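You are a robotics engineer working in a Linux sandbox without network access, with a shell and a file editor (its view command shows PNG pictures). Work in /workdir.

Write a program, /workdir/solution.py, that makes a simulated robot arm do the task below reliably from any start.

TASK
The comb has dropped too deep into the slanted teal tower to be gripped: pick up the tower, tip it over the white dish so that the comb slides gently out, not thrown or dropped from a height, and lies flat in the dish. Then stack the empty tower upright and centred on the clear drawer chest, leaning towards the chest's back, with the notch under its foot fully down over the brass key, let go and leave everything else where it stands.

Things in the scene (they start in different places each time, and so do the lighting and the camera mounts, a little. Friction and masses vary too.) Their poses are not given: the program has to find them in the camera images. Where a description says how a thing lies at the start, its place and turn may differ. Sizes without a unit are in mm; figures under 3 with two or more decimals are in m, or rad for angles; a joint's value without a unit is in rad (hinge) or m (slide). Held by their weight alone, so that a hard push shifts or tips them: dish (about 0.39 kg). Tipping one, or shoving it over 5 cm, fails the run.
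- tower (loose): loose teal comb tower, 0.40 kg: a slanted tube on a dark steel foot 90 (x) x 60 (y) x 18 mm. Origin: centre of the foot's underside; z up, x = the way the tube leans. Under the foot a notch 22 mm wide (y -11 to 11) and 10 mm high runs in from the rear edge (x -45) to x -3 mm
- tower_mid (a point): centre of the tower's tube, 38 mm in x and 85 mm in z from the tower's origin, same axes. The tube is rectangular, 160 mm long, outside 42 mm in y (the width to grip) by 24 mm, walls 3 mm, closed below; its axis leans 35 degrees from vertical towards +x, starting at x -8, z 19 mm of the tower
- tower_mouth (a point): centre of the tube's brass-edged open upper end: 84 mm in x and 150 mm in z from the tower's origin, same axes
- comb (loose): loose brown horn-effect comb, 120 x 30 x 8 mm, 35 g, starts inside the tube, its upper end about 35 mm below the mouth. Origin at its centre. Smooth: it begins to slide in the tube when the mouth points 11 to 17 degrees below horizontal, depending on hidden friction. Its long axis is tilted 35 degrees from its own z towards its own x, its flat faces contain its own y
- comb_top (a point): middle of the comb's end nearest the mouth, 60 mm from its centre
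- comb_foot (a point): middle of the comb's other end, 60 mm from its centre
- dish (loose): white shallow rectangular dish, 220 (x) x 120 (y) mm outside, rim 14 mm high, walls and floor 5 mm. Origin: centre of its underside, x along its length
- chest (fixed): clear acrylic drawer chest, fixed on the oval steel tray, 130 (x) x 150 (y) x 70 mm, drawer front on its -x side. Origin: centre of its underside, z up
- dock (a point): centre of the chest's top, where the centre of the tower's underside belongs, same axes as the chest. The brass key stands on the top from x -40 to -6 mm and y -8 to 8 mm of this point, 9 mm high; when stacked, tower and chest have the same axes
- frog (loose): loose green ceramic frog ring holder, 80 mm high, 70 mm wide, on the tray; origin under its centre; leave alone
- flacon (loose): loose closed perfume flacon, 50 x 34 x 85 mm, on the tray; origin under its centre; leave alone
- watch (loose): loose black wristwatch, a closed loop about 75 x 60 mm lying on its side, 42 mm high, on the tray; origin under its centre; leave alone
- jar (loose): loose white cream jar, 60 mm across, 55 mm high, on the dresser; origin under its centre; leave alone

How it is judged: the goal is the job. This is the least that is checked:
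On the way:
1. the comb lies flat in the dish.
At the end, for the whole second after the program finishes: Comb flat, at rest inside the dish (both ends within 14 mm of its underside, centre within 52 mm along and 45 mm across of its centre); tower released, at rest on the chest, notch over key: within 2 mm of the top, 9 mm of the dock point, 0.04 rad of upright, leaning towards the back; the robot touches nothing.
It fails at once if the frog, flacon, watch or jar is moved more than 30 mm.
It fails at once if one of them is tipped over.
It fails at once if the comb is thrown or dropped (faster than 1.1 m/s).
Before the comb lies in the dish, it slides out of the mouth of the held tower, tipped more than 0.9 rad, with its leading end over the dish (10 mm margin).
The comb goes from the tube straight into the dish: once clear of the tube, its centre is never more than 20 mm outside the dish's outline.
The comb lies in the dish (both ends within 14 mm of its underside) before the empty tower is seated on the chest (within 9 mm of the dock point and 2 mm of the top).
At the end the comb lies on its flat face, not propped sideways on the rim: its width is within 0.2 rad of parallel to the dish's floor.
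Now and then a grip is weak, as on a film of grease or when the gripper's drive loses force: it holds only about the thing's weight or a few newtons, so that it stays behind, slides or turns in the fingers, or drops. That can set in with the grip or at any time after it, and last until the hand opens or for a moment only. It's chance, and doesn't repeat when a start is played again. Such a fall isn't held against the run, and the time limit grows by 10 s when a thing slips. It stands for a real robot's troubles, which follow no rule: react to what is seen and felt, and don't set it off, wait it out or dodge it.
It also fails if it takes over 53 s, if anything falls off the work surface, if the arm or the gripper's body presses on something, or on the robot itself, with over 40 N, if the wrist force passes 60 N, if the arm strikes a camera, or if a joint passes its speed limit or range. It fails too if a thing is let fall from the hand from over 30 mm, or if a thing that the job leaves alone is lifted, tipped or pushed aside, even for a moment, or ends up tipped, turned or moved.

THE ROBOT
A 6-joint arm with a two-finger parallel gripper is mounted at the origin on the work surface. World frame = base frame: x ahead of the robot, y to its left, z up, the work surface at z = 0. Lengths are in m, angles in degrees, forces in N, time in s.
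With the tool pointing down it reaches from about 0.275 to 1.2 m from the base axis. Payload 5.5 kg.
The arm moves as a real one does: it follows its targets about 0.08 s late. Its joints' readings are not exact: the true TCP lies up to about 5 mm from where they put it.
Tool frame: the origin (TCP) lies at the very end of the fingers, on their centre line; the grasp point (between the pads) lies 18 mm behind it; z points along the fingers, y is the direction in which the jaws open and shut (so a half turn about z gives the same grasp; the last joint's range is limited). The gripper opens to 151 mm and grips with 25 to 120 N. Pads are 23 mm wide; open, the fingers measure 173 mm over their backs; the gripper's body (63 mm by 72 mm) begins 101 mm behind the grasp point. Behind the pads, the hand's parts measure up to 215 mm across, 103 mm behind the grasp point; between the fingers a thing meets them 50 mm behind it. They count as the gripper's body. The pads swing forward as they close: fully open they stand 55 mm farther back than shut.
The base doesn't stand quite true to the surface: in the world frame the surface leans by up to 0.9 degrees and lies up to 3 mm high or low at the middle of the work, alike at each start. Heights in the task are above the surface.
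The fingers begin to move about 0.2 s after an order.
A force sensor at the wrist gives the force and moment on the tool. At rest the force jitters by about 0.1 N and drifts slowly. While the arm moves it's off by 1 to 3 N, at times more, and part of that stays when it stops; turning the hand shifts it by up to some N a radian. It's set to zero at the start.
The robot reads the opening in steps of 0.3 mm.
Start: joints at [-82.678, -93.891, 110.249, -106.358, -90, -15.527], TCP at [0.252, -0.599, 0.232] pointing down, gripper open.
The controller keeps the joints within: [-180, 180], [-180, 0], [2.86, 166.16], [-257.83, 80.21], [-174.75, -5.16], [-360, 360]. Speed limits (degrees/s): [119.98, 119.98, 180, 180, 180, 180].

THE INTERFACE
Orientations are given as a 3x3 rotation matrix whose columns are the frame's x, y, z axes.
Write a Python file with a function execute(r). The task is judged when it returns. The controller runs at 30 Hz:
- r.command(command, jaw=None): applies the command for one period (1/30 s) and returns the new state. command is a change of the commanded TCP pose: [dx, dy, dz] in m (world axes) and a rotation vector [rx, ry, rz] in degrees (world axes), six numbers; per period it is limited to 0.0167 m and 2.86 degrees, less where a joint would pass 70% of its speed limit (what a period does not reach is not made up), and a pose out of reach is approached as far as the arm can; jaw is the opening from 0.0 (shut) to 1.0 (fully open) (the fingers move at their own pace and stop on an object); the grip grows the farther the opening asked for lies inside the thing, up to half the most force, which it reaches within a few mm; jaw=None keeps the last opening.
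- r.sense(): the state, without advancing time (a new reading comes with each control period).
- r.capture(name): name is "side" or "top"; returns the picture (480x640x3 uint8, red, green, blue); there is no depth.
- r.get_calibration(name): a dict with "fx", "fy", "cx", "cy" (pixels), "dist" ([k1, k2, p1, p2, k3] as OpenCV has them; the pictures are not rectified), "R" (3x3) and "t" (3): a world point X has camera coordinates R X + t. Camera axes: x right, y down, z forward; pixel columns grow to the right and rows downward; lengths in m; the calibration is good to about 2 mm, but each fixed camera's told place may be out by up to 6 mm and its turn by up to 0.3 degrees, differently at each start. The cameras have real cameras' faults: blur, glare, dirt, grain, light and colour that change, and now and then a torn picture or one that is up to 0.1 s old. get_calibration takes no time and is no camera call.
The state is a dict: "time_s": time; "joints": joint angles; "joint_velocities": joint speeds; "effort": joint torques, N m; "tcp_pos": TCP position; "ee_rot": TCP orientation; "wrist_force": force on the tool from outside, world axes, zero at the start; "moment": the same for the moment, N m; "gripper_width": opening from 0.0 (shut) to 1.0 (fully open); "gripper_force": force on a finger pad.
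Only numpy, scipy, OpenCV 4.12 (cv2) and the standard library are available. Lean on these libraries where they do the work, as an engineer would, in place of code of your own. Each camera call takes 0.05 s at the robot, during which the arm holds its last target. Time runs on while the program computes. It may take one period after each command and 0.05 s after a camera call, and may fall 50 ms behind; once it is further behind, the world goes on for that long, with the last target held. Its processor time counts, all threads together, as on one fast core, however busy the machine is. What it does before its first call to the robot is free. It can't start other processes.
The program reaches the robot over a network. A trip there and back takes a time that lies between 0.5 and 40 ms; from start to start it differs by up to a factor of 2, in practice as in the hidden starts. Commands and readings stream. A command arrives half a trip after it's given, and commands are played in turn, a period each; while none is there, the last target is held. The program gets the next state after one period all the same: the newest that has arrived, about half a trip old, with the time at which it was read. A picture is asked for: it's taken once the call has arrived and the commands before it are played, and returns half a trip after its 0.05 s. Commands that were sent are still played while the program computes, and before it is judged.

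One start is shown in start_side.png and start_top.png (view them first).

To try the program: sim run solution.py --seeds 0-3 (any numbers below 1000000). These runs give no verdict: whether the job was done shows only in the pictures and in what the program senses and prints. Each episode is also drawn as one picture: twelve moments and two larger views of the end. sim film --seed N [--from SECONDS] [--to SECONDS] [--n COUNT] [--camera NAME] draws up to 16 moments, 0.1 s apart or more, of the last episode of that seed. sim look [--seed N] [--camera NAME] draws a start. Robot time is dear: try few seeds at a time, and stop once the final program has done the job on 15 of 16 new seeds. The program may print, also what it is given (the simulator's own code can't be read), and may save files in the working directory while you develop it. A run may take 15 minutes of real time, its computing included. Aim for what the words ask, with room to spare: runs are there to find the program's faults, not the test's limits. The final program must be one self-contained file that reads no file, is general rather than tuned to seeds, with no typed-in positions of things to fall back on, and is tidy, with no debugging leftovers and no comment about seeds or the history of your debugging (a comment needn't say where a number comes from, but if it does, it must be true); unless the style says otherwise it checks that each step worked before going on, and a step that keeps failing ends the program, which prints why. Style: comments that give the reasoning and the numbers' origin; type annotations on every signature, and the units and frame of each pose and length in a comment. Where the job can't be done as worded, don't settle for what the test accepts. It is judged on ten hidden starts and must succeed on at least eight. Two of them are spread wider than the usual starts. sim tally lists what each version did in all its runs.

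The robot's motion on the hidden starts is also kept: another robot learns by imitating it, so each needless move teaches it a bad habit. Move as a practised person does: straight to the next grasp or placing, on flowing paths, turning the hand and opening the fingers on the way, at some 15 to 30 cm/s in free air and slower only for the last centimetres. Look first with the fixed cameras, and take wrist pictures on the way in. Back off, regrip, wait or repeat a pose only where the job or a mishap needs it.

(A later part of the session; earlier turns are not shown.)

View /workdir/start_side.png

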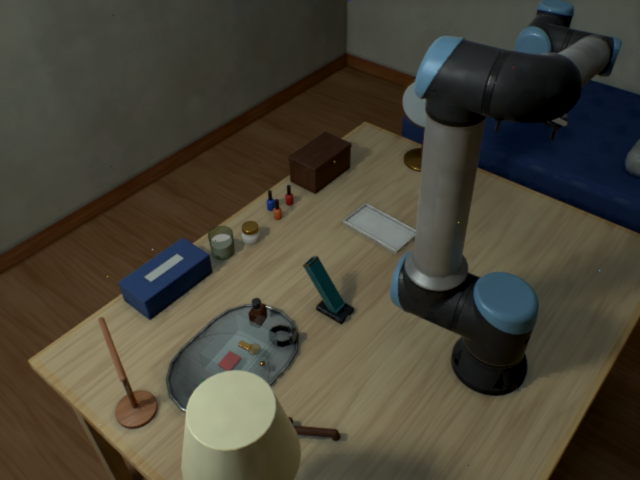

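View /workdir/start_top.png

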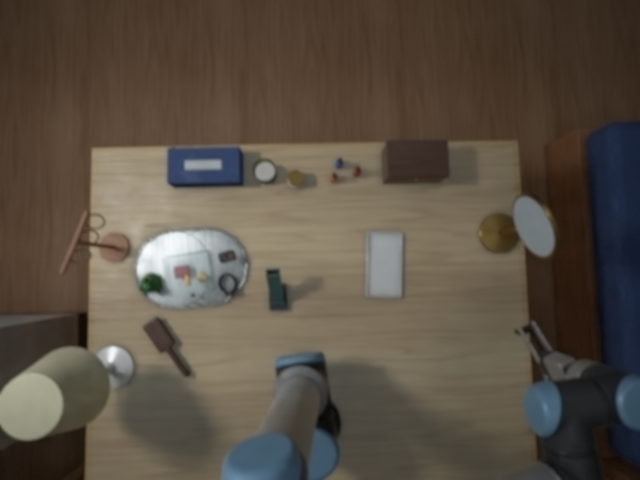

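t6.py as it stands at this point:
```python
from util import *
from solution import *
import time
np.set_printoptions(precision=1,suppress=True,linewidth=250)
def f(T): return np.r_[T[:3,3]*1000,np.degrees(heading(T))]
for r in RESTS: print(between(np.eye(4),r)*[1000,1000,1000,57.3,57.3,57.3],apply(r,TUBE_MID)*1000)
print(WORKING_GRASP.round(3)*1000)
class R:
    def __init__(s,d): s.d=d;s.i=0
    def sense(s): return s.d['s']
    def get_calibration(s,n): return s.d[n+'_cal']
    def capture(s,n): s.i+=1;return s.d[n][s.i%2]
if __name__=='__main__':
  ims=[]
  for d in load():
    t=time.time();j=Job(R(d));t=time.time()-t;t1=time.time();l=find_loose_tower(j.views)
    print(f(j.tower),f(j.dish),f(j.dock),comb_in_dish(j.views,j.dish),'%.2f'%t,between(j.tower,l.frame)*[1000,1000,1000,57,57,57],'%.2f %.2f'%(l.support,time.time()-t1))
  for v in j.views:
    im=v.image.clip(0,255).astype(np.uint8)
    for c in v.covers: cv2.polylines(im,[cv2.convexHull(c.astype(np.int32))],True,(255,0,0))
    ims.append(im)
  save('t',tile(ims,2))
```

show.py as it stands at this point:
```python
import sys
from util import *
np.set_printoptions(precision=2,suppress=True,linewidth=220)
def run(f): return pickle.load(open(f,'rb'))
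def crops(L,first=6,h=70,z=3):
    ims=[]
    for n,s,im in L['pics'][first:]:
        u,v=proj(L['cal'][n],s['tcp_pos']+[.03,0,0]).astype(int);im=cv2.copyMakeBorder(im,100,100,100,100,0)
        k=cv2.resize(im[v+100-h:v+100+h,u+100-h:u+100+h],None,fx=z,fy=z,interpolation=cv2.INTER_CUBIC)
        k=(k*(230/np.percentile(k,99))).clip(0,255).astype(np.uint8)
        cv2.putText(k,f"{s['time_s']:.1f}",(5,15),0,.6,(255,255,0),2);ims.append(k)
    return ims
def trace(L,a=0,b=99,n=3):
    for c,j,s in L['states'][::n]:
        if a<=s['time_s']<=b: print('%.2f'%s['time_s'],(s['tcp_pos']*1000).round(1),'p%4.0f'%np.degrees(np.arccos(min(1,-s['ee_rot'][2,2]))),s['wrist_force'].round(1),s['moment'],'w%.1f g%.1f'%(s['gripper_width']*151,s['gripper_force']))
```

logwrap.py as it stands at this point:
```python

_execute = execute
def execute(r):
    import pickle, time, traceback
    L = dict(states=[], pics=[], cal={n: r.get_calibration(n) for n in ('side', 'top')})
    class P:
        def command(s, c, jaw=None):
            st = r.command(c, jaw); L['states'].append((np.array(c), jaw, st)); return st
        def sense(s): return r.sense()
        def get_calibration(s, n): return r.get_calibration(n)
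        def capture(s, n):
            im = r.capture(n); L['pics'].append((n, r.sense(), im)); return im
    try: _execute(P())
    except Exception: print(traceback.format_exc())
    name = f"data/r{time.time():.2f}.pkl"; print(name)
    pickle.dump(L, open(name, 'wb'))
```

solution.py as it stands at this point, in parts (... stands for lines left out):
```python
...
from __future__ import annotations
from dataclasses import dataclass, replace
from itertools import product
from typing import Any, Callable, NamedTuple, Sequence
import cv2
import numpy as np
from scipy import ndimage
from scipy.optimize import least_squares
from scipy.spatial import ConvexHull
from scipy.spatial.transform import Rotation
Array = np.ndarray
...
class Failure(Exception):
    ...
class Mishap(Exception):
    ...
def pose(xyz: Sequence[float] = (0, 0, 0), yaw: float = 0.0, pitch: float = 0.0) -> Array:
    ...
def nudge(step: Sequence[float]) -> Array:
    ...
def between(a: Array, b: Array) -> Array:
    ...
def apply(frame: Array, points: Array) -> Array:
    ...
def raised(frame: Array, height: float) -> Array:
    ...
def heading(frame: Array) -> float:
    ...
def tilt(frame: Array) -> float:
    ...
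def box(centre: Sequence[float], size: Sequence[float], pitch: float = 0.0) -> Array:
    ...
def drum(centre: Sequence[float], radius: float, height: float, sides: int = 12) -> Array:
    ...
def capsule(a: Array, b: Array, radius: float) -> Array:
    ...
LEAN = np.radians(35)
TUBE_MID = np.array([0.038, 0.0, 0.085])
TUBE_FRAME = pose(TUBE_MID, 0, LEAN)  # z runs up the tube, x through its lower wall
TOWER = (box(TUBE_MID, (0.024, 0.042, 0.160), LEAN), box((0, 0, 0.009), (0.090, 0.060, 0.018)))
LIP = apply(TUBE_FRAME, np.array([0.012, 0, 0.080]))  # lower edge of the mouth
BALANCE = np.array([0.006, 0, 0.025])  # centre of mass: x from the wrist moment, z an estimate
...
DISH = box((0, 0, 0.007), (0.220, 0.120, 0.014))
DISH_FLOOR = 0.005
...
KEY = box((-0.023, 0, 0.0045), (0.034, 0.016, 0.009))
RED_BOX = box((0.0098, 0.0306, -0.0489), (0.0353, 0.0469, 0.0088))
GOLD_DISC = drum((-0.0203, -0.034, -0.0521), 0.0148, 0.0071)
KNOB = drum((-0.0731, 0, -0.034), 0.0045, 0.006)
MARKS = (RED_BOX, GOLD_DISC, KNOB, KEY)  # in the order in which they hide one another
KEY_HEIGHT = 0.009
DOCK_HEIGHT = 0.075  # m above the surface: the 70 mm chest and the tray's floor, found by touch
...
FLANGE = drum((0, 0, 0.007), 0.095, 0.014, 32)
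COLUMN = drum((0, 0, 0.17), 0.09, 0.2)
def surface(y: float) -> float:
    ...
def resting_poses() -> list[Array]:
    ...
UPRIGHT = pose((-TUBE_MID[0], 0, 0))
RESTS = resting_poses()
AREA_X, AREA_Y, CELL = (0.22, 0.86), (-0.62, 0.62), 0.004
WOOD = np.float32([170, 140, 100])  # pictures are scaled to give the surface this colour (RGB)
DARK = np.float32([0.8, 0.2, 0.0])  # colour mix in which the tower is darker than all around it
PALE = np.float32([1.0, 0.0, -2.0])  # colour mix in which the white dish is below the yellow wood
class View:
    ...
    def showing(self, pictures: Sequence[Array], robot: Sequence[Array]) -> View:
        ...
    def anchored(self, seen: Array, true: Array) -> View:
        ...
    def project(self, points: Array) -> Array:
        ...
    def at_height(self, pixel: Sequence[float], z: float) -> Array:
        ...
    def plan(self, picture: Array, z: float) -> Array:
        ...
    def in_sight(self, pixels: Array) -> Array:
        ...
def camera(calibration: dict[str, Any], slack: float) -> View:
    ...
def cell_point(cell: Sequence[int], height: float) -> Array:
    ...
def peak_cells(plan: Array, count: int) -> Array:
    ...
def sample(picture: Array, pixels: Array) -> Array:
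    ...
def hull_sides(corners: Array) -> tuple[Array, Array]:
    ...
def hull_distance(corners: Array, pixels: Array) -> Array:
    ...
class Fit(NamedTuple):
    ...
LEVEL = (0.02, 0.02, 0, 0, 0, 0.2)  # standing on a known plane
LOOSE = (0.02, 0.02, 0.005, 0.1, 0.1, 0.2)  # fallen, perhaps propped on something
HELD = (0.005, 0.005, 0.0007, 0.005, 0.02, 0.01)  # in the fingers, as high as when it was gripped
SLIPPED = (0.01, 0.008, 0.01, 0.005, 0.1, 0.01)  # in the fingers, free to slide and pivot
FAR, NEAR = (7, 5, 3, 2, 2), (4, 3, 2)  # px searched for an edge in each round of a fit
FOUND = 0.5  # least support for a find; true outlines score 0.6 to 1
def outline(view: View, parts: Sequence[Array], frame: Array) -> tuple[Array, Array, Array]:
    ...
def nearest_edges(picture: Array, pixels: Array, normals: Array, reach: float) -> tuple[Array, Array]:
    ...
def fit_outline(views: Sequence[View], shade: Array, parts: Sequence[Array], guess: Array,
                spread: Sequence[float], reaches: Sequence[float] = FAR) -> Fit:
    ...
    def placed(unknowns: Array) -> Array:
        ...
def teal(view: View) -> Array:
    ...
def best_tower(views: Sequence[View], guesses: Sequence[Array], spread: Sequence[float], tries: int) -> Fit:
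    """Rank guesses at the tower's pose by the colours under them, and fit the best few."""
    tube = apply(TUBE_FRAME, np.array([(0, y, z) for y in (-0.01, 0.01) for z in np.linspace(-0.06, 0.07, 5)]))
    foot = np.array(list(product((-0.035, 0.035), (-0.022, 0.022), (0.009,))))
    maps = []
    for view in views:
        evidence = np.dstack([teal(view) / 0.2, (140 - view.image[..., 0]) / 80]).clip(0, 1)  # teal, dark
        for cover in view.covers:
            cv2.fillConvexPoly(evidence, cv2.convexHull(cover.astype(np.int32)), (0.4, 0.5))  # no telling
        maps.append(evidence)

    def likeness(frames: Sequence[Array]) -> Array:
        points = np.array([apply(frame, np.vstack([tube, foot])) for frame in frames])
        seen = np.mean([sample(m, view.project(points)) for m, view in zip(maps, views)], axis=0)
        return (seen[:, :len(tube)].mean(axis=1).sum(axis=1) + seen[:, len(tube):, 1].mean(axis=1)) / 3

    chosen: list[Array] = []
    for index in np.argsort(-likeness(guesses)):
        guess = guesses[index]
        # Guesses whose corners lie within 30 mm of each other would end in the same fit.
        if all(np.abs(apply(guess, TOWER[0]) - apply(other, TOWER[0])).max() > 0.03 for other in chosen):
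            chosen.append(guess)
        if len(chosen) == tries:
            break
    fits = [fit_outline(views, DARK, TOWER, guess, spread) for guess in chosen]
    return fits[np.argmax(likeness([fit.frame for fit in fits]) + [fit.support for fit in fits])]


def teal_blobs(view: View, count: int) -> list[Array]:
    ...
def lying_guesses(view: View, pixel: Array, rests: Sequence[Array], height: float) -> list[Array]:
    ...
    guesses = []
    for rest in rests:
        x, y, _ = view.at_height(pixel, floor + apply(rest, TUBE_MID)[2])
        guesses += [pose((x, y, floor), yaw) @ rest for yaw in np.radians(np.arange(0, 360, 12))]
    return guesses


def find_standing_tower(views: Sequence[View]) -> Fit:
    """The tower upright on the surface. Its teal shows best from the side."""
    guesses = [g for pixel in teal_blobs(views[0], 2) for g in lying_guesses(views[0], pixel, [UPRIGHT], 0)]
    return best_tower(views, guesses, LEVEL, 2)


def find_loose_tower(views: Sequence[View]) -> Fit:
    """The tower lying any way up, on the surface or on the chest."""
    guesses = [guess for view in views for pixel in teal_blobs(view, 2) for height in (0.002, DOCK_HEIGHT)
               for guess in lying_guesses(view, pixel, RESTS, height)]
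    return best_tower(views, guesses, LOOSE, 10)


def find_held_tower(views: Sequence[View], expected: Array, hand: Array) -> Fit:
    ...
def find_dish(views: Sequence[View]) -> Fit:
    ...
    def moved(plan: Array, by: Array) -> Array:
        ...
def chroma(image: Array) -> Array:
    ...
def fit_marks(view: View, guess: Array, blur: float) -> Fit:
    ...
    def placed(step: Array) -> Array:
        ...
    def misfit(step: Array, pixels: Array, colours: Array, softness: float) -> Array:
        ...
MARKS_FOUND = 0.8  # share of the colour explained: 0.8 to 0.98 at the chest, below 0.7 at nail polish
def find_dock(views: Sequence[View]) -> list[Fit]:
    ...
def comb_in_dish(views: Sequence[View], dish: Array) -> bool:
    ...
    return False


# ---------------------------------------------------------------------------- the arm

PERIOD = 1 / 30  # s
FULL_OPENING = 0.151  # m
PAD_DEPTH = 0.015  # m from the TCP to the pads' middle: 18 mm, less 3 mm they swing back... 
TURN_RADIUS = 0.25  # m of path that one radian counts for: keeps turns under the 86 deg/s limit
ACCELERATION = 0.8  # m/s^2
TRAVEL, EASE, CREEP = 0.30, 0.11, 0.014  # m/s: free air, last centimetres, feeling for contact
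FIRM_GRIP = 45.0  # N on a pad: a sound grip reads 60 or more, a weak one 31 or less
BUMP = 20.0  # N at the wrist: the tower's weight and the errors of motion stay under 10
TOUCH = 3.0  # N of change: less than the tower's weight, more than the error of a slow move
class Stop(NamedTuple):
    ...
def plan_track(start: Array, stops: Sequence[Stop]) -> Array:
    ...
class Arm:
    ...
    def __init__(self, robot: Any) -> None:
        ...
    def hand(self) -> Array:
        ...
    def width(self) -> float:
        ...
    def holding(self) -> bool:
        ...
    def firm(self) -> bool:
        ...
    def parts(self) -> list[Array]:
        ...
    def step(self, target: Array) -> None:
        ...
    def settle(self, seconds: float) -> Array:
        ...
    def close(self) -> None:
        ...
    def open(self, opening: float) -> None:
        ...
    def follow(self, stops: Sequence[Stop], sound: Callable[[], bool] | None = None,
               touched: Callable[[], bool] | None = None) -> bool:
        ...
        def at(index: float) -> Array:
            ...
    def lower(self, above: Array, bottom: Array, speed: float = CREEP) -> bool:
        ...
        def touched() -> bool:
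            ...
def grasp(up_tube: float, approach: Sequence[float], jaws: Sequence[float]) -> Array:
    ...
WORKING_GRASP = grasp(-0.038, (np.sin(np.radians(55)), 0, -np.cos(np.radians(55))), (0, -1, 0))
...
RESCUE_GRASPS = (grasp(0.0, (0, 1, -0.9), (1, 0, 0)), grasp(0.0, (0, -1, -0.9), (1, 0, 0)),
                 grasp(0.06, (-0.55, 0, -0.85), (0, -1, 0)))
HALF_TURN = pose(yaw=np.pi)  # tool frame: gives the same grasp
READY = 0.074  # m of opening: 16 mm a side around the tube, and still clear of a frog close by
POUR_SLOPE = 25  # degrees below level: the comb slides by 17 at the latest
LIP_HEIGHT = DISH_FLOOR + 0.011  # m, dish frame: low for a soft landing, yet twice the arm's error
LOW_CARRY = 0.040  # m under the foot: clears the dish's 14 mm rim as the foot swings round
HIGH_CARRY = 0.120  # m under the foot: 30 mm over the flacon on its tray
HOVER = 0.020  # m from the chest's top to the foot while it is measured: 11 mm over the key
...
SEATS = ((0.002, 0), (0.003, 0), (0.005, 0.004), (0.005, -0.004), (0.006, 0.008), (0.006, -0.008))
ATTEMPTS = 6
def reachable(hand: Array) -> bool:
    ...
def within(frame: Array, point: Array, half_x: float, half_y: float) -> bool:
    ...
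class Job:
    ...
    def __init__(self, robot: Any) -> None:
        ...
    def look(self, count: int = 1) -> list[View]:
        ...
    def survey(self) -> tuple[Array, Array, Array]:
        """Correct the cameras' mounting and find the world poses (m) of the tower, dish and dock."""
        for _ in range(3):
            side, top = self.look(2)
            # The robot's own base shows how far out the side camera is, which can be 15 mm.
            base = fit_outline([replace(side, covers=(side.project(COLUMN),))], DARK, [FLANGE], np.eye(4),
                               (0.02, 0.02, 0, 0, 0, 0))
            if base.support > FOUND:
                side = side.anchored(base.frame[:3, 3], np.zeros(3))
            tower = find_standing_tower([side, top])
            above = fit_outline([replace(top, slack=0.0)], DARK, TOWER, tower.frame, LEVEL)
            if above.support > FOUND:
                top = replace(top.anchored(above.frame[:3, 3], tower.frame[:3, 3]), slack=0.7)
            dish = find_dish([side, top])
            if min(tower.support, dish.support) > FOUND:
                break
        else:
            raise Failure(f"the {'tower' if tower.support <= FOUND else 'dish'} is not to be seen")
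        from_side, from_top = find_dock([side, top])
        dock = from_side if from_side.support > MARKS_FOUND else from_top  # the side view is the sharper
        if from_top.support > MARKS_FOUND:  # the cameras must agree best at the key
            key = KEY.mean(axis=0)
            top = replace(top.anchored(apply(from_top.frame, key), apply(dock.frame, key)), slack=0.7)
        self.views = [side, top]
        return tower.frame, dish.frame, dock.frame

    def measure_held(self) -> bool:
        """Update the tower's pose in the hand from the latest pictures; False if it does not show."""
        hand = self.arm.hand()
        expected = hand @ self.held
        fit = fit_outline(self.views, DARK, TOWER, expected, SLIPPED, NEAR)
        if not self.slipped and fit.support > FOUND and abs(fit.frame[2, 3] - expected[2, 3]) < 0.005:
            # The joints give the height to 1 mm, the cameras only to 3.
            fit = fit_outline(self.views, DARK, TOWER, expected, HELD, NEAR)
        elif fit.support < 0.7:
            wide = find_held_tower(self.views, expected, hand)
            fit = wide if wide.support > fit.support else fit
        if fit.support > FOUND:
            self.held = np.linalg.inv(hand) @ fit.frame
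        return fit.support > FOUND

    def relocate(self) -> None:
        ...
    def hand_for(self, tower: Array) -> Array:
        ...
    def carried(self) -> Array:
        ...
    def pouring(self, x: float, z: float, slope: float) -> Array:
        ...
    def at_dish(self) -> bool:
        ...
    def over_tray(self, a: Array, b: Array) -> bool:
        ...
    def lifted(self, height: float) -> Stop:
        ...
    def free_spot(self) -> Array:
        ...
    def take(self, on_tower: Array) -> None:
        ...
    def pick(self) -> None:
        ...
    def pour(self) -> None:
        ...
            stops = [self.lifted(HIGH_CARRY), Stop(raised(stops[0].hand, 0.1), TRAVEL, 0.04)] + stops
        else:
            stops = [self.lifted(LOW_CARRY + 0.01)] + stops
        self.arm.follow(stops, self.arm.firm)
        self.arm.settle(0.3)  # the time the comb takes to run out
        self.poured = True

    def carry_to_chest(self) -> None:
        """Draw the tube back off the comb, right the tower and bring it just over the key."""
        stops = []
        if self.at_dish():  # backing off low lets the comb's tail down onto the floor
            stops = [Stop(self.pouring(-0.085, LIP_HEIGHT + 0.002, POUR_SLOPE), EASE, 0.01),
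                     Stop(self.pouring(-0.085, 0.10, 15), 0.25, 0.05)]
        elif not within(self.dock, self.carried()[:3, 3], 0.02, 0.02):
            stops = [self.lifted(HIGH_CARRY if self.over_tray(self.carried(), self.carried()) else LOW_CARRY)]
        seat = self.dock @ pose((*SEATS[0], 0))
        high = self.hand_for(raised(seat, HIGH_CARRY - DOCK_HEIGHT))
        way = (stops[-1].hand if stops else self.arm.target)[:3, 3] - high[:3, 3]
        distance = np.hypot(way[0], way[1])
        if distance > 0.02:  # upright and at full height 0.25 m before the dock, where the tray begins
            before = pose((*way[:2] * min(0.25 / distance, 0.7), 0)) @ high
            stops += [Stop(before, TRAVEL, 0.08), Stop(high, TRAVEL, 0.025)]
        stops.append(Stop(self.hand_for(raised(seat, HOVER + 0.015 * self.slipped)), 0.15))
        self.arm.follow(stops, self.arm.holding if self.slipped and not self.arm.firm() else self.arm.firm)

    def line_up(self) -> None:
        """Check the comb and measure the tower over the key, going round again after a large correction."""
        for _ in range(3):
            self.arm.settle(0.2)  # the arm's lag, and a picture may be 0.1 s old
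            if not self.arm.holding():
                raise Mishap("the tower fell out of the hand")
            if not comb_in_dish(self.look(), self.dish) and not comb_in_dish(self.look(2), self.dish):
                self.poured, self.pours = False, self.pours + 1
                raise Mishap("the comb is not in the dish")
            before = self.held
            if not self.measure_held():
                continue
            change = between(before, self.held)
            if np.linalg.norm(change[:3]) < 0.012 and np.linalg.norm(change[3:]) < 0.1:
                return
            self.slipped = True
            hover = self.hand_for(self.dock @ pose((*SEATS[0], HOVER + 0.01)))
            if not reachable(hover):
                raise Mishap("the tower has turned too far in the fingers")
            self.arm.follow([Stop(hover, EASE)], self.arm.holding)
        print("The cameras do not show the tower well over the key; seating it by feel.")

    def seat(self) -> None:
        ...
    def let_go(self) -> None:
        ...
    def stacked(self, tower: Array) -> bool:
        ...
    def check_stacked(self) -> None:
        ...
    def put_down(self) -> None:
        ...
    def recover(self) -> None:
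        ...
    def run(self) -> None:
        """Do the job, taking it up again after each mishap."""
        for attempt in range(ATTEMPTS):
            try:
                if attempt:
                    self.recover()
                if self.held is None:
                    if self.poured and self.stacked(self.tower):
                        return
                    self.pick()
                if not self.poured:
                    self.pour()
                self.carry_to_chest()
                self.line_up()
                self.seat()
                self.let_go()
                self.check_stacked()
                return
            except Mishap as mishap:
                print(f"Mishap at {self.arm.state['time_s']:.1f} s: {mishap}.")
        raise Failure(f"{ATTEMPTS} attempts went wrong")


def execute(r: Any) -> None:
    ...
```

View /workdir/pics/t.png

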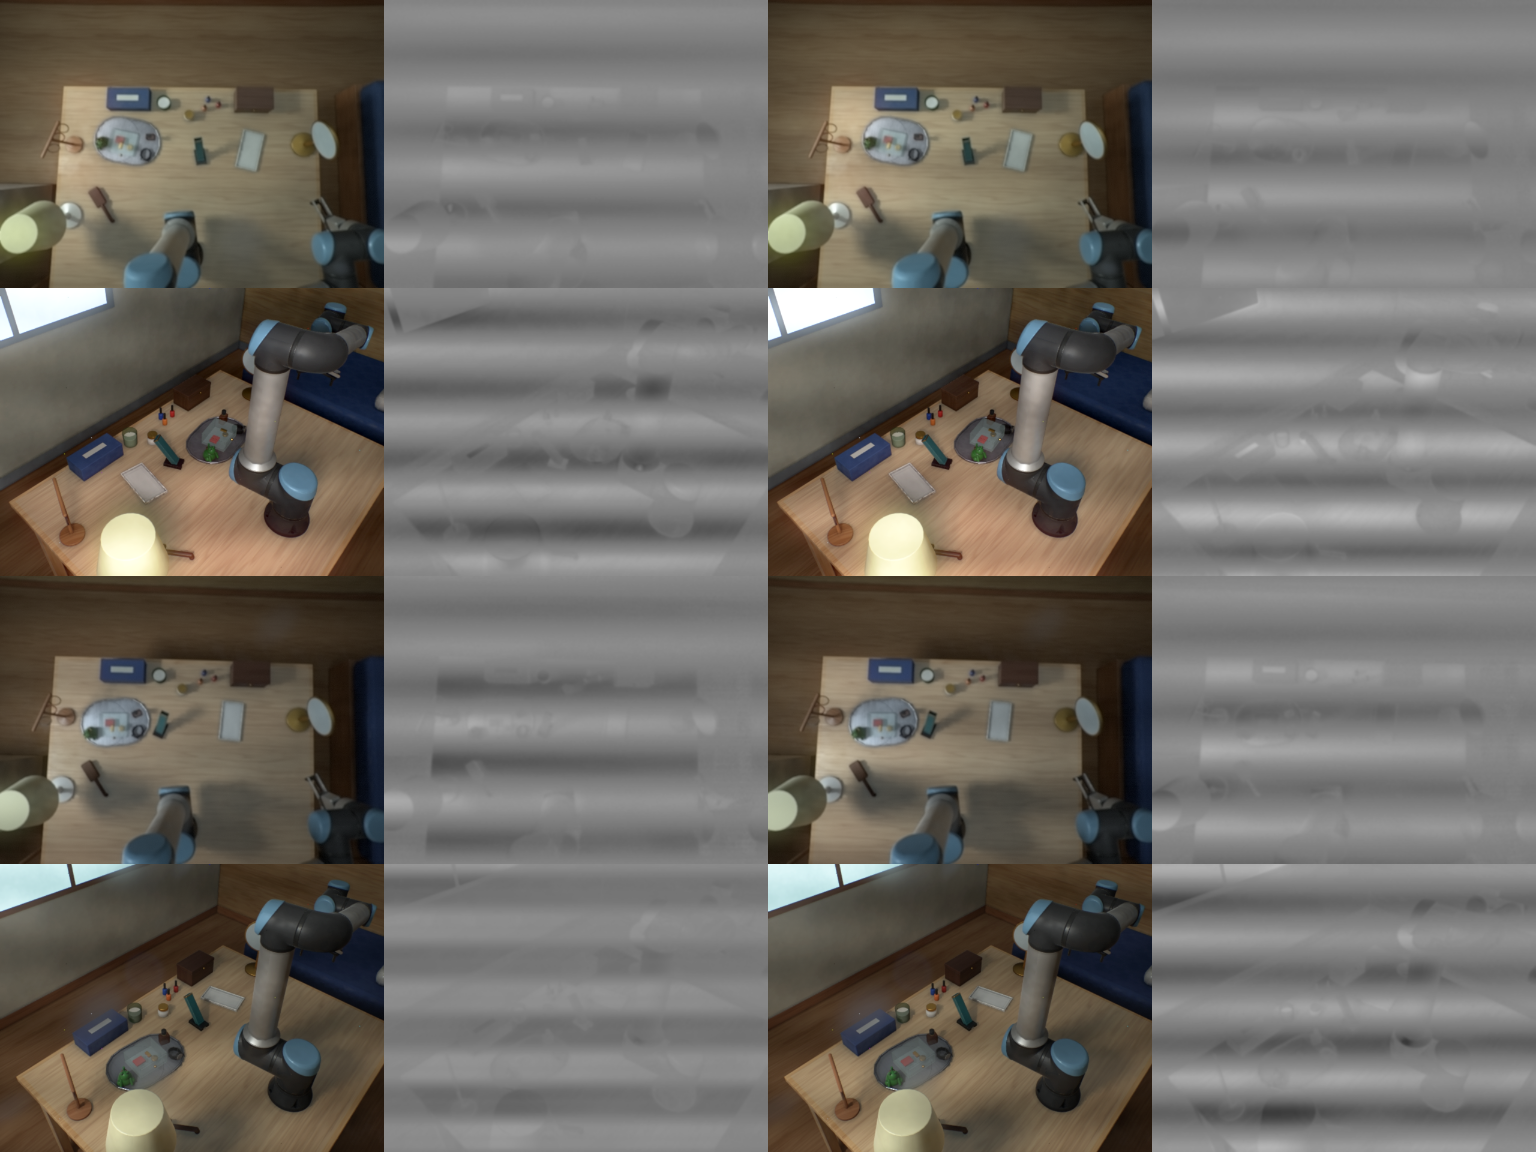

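```bash
cd /workdir; wc -l solution.py; cat > t7.py <<'E'
from t6 import *
import solution as S
o=S.fit_outline
def w(*a,**k):
    r=o(*a,**k);print(len(a[0]),len(a[2]),f(a[3]),f(r.frame),round(r.support,2));return r
S.fit_outline=w
try: Job(R(load()[10]))
except Failure as e: print(e)
E
python3 t7.py | tail -18 | head -8
```

```text
1082 solution.py
 [  342.     0.  -940.    40.]
 [    0.     0.     0.  1000.]]
1 1 [ 0.  0.  0. -0.] [-2.7 10.7  0.  -0. ] 1.0
2 2 [613.4 -74.9  -4.3 132. ] [604.2 -74.9  -4.3 120.6] 0.17
2 2 [591.9 -84.4  -4.3  96. ] [583.8 -79.2  -4.3 101.8] 0.24
1 2 [583.8 -79.2  -4.3 101.8] [553.3 -46.9  -4.3 108. ] 0.13
2 1 [ 592.  -296.    -4.9   12. ] [ 600.4 -294.8   -4.9   13.3] 0.92
1 1 [ 0.  0.  0. -0.] [-2.7 10.7  0.  -0. ] 1.0
```

```bash
cd /workdir; python3 - <<'E'
s=open('solution.py').read()
a=s.index("    tube = apply(TUBE_FRAME, np.array([(0, y, z)");b=s.index("    chosen: list[Array] = []")
s=s[:a]+'''    # Tower frame, m: points in the tube, from bottom to mouth, and in the foot.
    tube = apply(TUBE_FRAME, np.array([(0, y, z) for z in np.linspace(-0.065, 0.07, 6) for y in (-0.013, 0.013)]))
    foot = np.array(list(product((-0.035, 0.035), (-0.022, 0.022), (0.009,))))
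    maps = []
    for view in views:
        evidence = np.dstack([teal(view) / 0.2, (140 - view.image[..., 0]) / 80]).clip(0, 1)  # teal, dark
        for cover in view.covers:
            cv2.fillConvexPoly(evidence, cv2.convexHull(cover.astype(np.int32)), (0.4, 0.4))  # no telling
        maps.append(evidence - 0.4)

    def likeness(frames: Sequence[Array]) -> Array:
        points = np.array([apply(frame, np.vstack([tube, foot])) for frame in frames])
        total = 0
        for evidence, view in zip(maps, views):
            pixels = view.project(points)
            seen = sample(evidence, pixels)
            # A tube seen end on fits inside any patch, so its length counts; 45 px is about full.
            length = np.linalg.norm(pixels[:, len(tube) - 1] - pixels[:, 1], axis=1) / 45
            total += length * seen[:, :len(tube)].mean(axis=(1, 2)) + 0.5 * seen[:, len(tube):, 1].mean(axis=1)
        return total / len(views)

'''+s[b:]
a=s.index("def find_standing_tower");b=s.index("def find_loose_tower")
s=s[:a]+'''def find_standing_tower(view: View) -> Fit:
    """The tower upright on the surface."""
    guesses = [guess for pixel in teal_blobs(view, 2) for guess in lying_guesses(view, pixel, [UPRIGHT], 0)]
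    return best_tower([view], guesses, LEVEL, 5)


'''+s[b:]
s=s.replace("find_standing_tower([side, top])","find_standing_tower(side)")
s=s.replace("18 mm, less 3 mm they swing back... ","18 mm, less the 3 mm they stand back at 42 mm open")
open('solution.py','w').write(s)
E
cat > t8.py <<'E'
from t6 import *
from show import run
import solution as S
o=S.best_tower
def w(views,g,sp,tries):
    r=o(views,g,sp,tries);out=[]
    for k in (1,2,3): out.append(int(np.linalg.norm(between(o(views,g,sp,k).frame,r.frame)[3:])<.1))
    print(out,round(r.support,2),end=' ');return r
S.best_tower=w
for d in load(): j=Job(R(d));find_loose_tower(j.views);print()
E
python3 t8.py | tail -14; OMP_NUM_THREADS=1 python3 t6.py | tail -5
```

View /workdir/pics/t.png

```text
[1, 1, 1] 0.8 [1, 1, 1] 0.82 
[1, 1, 1] 0.95 [0, 1, 1] 0.95 
[1, 1, 1] 0.97 [1, 1, 1] 0.98 
[1, 1, 1] 1.0 [1, 1, 1] 0.98 
[1, 1, 1] 0.97 [1, 1, 1] 0.97 
[1, 1, 1] 0.94 [1, 1, 1] 0.96 
[1, 1, 1] 0.97 [1, 1, 1] 0.98 
[1, 1, 1] 0.97 [1, 1, 1] 0.98 
[1, 1, 1] 0.97 [1, 1, 1] 0.98 
[1, 1, 1] 0.95 [1, 1, 1] 0.97 
[1, 1, 1] 0.97 [1, 1, 1] 0.98 
[1, 1, 1] 0.96 [1, 1, 1] 0.96 
[1, 1, 1] 0.97 [1, 1, 1] 0.97 
[1, 1, 1] 0.96 [1, 1, 1] 0.93 
[544.8 126.5  -3.8 -22.6] [ 604.6 -271.7   -4.8   -5.2] [563.4 378.6  72.2   1. ] False 0.61 [-0.3  0.1  0.4  0.  -0.1  0.2] 0.97 0.72
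[567.2 -54.   -4.3  -2.5] [ 600.1 -294.9   -4.9   13.3] [581.9 304.5  72.   -7. ] False 0.70 [ 1.5 -0.9 -1.8  0.6 -0.2  0.6] 0.98 0.73
[436.5 -15.8  -4.2  -1.8] [ 641.1 -281.6   -4.8  -14.8] [492.2 395.8  72.3  -8.3] False 0.87 [-0.3  0.1  0.3  0.2  0.1  0.6] 0.96 0.71
[436.8 -58.2  -4.3  16. ] [641.8 299.6  -3.1 -15.3] [ 581.8 -332.4   70.1  -14. ] False 0.59 [ 0.6 -0.3 -0.5  0.2 -0.4  0.5] 0.97 0.73
[460.5  35.5  -4.   15.9] [531.8 307.9  -3.1 -19.9] [ 578.7 -242.3   70.4  -13.1] False 0.58 [-0.9  2.2  2.3  0.3  0.1  0.2] 0.93 0.73
```

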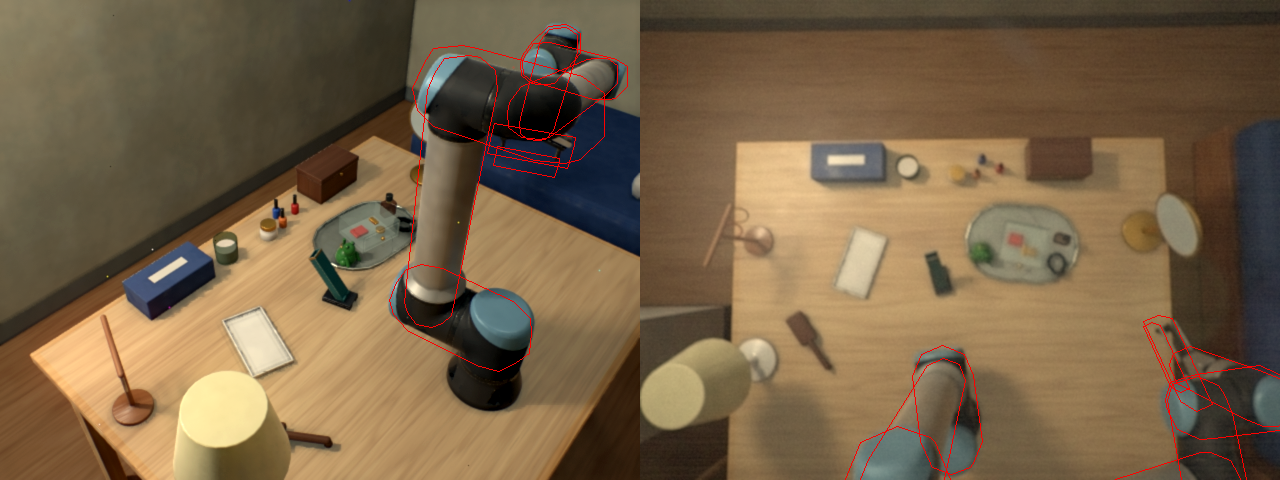

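```bash
cd /workdir; cat > logwrap.py <<'E'

_execute = execute
def execute(r):
    import pickle, time, traceback
    np.set_printoptions(precision=1, suppress=True, linewidth=200)
    U = np.array([1000] * 3 + [57.3] * 3)
    L = dict(states=[], pics=[], cal={n: r.get_calibration(n) for n in ('side', 'top')})
    cur = dict(step='', t0=0, until=-1, fired=False, job=None, dead=False)
    def trace(name, after=None):
        old = getattr(Job, name)
        def new(self, *a):
            cur['job'] = self
            if name in ('pour', 'carry_to_chest', 'seat', 'take'): cur.update(step=name, t0=r.sense()['time_s'])
            before = getattr(self, 'held', None)
            out = old(self, *a)
            if after: print('%5.1f' % r.sense()['time_s'], name, after(self, before, out, a))
            return out
        setattr(Job, name, new)
    def w(T): return between(np.eye(4), T) * U
    trace('survey', lambda s, b, o, a: [w(T)[[0, 1, 5]] for T in o])
    trace('measure_held', lambda s, b, o, a: (o, between(b, s.held) * U))
    trace('relocate', lambda s, b, o, a: (w(s.tower), s.poured))
    trace('seat', lambda s, b, o, a: between(s.dock, s.arm.hand() @ s.held) * U)
    trace('stacked', lambda s, b, o, a: (bool(o), between(s.dock, a[0]) * U))
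    trace('put_down', lambda *a: '')
    for n in ('pour', 'carry_to_chest', 'take'): trace(n)
    class P:
        def command(s, c, jaw=None):
            t = r.sense()['time_s']
            if FAULT and not cur['fired'] and cur['step'] == FAULT[0] and t - cur['t0'] > FAULT[1]:
                cur.update(fired=True, until=t + FAULT[2]); print('%5.1f' % t, 'INJECT', FAULT)
            if t < cur['until'] and jaw == 0: jaw = FAULT[3] / 151
            st = r.command(c, jaw); L['states'].append((np.array(c), jaw, st)); return st
        def sense(s): return r.sense()
        def get_calibration(s, n): return r.get_calibration(n)
        def capture(s, n):
            im = r.capture(n); L['pics'].append((n, r.sense(), im)); return im
    try: _execute(P())
    except Exception: print(traceback.format_exc())
    name = f"data/r{time.time():.2f}.pkl"; print(name)
    pickle.dump(L, open(name, 'wb'))
E
cat > go.sh <<'E'
# usage: go.sh seeds [fault]
f=dev_$1.py; (cat solution.py; echo "FAULT=${2:-None}"; echo "$3"; cat logwrap.py) > $f; sim run $f --seeds $1 | grep -v "printed\|^[0-9]* run"; rm $f
E
sh go.sh 12-15
```

```text
seed 12: ran (16.85 s, 0.28 s of it while the program computed)
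  peaks (forces smoothed over 0.04 s; joint_speed as a share of its limit): {'wrist_N': 8.44, 'joint_speed': 0.54}
      0.6 survey [array([436.8, -58.2,  16. ]), array([641.8, 299.6, -15.3]), array([ 581.8, -332.4,  -14. ])]
     12.6 measure_held (True, array([ 1.8,  4.2, -0.1,  0. , -0.6, -0.2]))
     14.0 seat [ 2.2 -0.1 -1.3 -0.  -0.   0. ]
     15.5 stacked (True, array([ 1.5,  0.7, -0. ,  0.1, -0.2, -0.1]))
    Done: the comb lies in the dish and the tower is seated on the chest.
    data/r1799218206.56.pkl
seed 13: ran (24.52 s, 0.47 s of it while the program computed)
  peaks (forces smoothed over 0.04 s; joint_speed as a share of its limit): {'wrist_N': 9.88, 'joint_speed': 0.42}
      0.6 survey [array([460.5,  35.5,  15.9]), array([531.8, 308. , -19.9]), array([ 578.7, -242.3,  -13.1])]
     12.6 measure_held (True, array([10.7,  1.6, -6.4,  0. , -8.7, -0. ]))
     13.7 measure_held (True, array([ 2.1, -1. , -1.8,  0. ,  0.6, -0.1]))
     14.9 seat [ 2.1  0.   2.5  0.  -0.   0. ]
     16.4 stacked (False, array([ 6.5, -1.8,  0.3, -0. ,  6.2,  0.1]))
     16.7 stacked (False, array([ 6.7, -1.6,  0.3,  0.1,  6.3,  0.2]))
    Mishap at 16.5 s: the tower does not stand right on the chest.
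     17.6 relocate (array([ 581.6, -243.1,   73.1,    1. ,    8.5,  -13.9]), True)
     17.6 stacked (False, array([ 3. , -0. ,  2.8,  0. ,  8.6, -0.8]))
     20.2 measure_held (True, array([-1.8,  1.5, -0.1,  0. ,  0.3, -0. ]))
     21.7 seat [ 2.1 -0.1 -3.4 -0.  -0.  -0. ]
     23.2 stacked (True, array([-1.5,  2.6, -0.3,  0.6,  0.9, -0.7]))
    Done: the comb lies in the dish and the tower is seated on the chest.
    data/r1799218227.92.pkl
seed 14: ran (17.17 s, 0.49 s of it while the program computed)
  peaks (forces smoothed over 0.04 s; joint_speed as a share of its limit): {'wrist_N': 10.26, 'joint_speed': 0.43}
      0.8 survey [array([507.5, -22.8,  23. ]), array([552. , 168.8,   8.9]), array([ 565.2, -267.9,   10.7])]
    Mishap at 5.5 s: the grip gave way.
      5.8 measure_held (True, array([ 1.4,  0.3, -4.3, -0. , -1.7,  0. ]))
     12.7 measure_held (True, array([ 3.4, -1.7, -1.8,  0. , -1.7, -0. ]))
     14.3 seat [ 1.9  0.2 -1.9  0.   0.  -0. ]
     15.8 stacked (True, array([-0.2,  1.9, -0.1,  0.4, -0.1, -0.3]))
    Done: the comb lies in the dish and the tower is seated on the chest.
    data/r1799218212.50.pkl
seed 15: ran (19.56 s, 0.66 s of it while the program computed)
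  peaks (forces smoothed over 0.04 s; joint_speed as a share of its limit): {'wrist_N': 10.41, 'joint_speed': 0.48}
      0.8 survey [array([474.8,  90.7, -26. ]), array([ 593.3, -353.5,   -6.2]), array([564.6, 373.7,  -9.9])]
    Mishap at 5.5 s: the grip gave way.
      5.9 measure_held (True, array([  3.6,   0.5, -10.5,   0. ,   4.7,  -0.1]))
     14.2 measure_held (True, array([13.4,  2.5,  8.2,  0.2, -6.7, -0.5]))
     15.2 measure_held (True, array([-0.6,  0.1, -0.5,  0.1,  0.2, -0.2]))
     16.7 seat [ 1.9 -0.1 -2.  -0.   0.  -0. ]
     18.2 stacked (True, array([ 0.3,  0.8, -0.2,  0.5,  0. ,  0.1]))
    Done: the comb lies in the dish and the tower is seated on the chest.
    data/r1799218219.31.pkl
seed 12 drawn, picture: /workdir/pics/film_29_12.png
seed 13 drawn, picture: /workdir/pics/film_29_13.png
seed 14 drawn, picture: /workdir/pics/film_29_14.png
seed 15 drawn, picture: /workdir/pics/film_29_15.png
```

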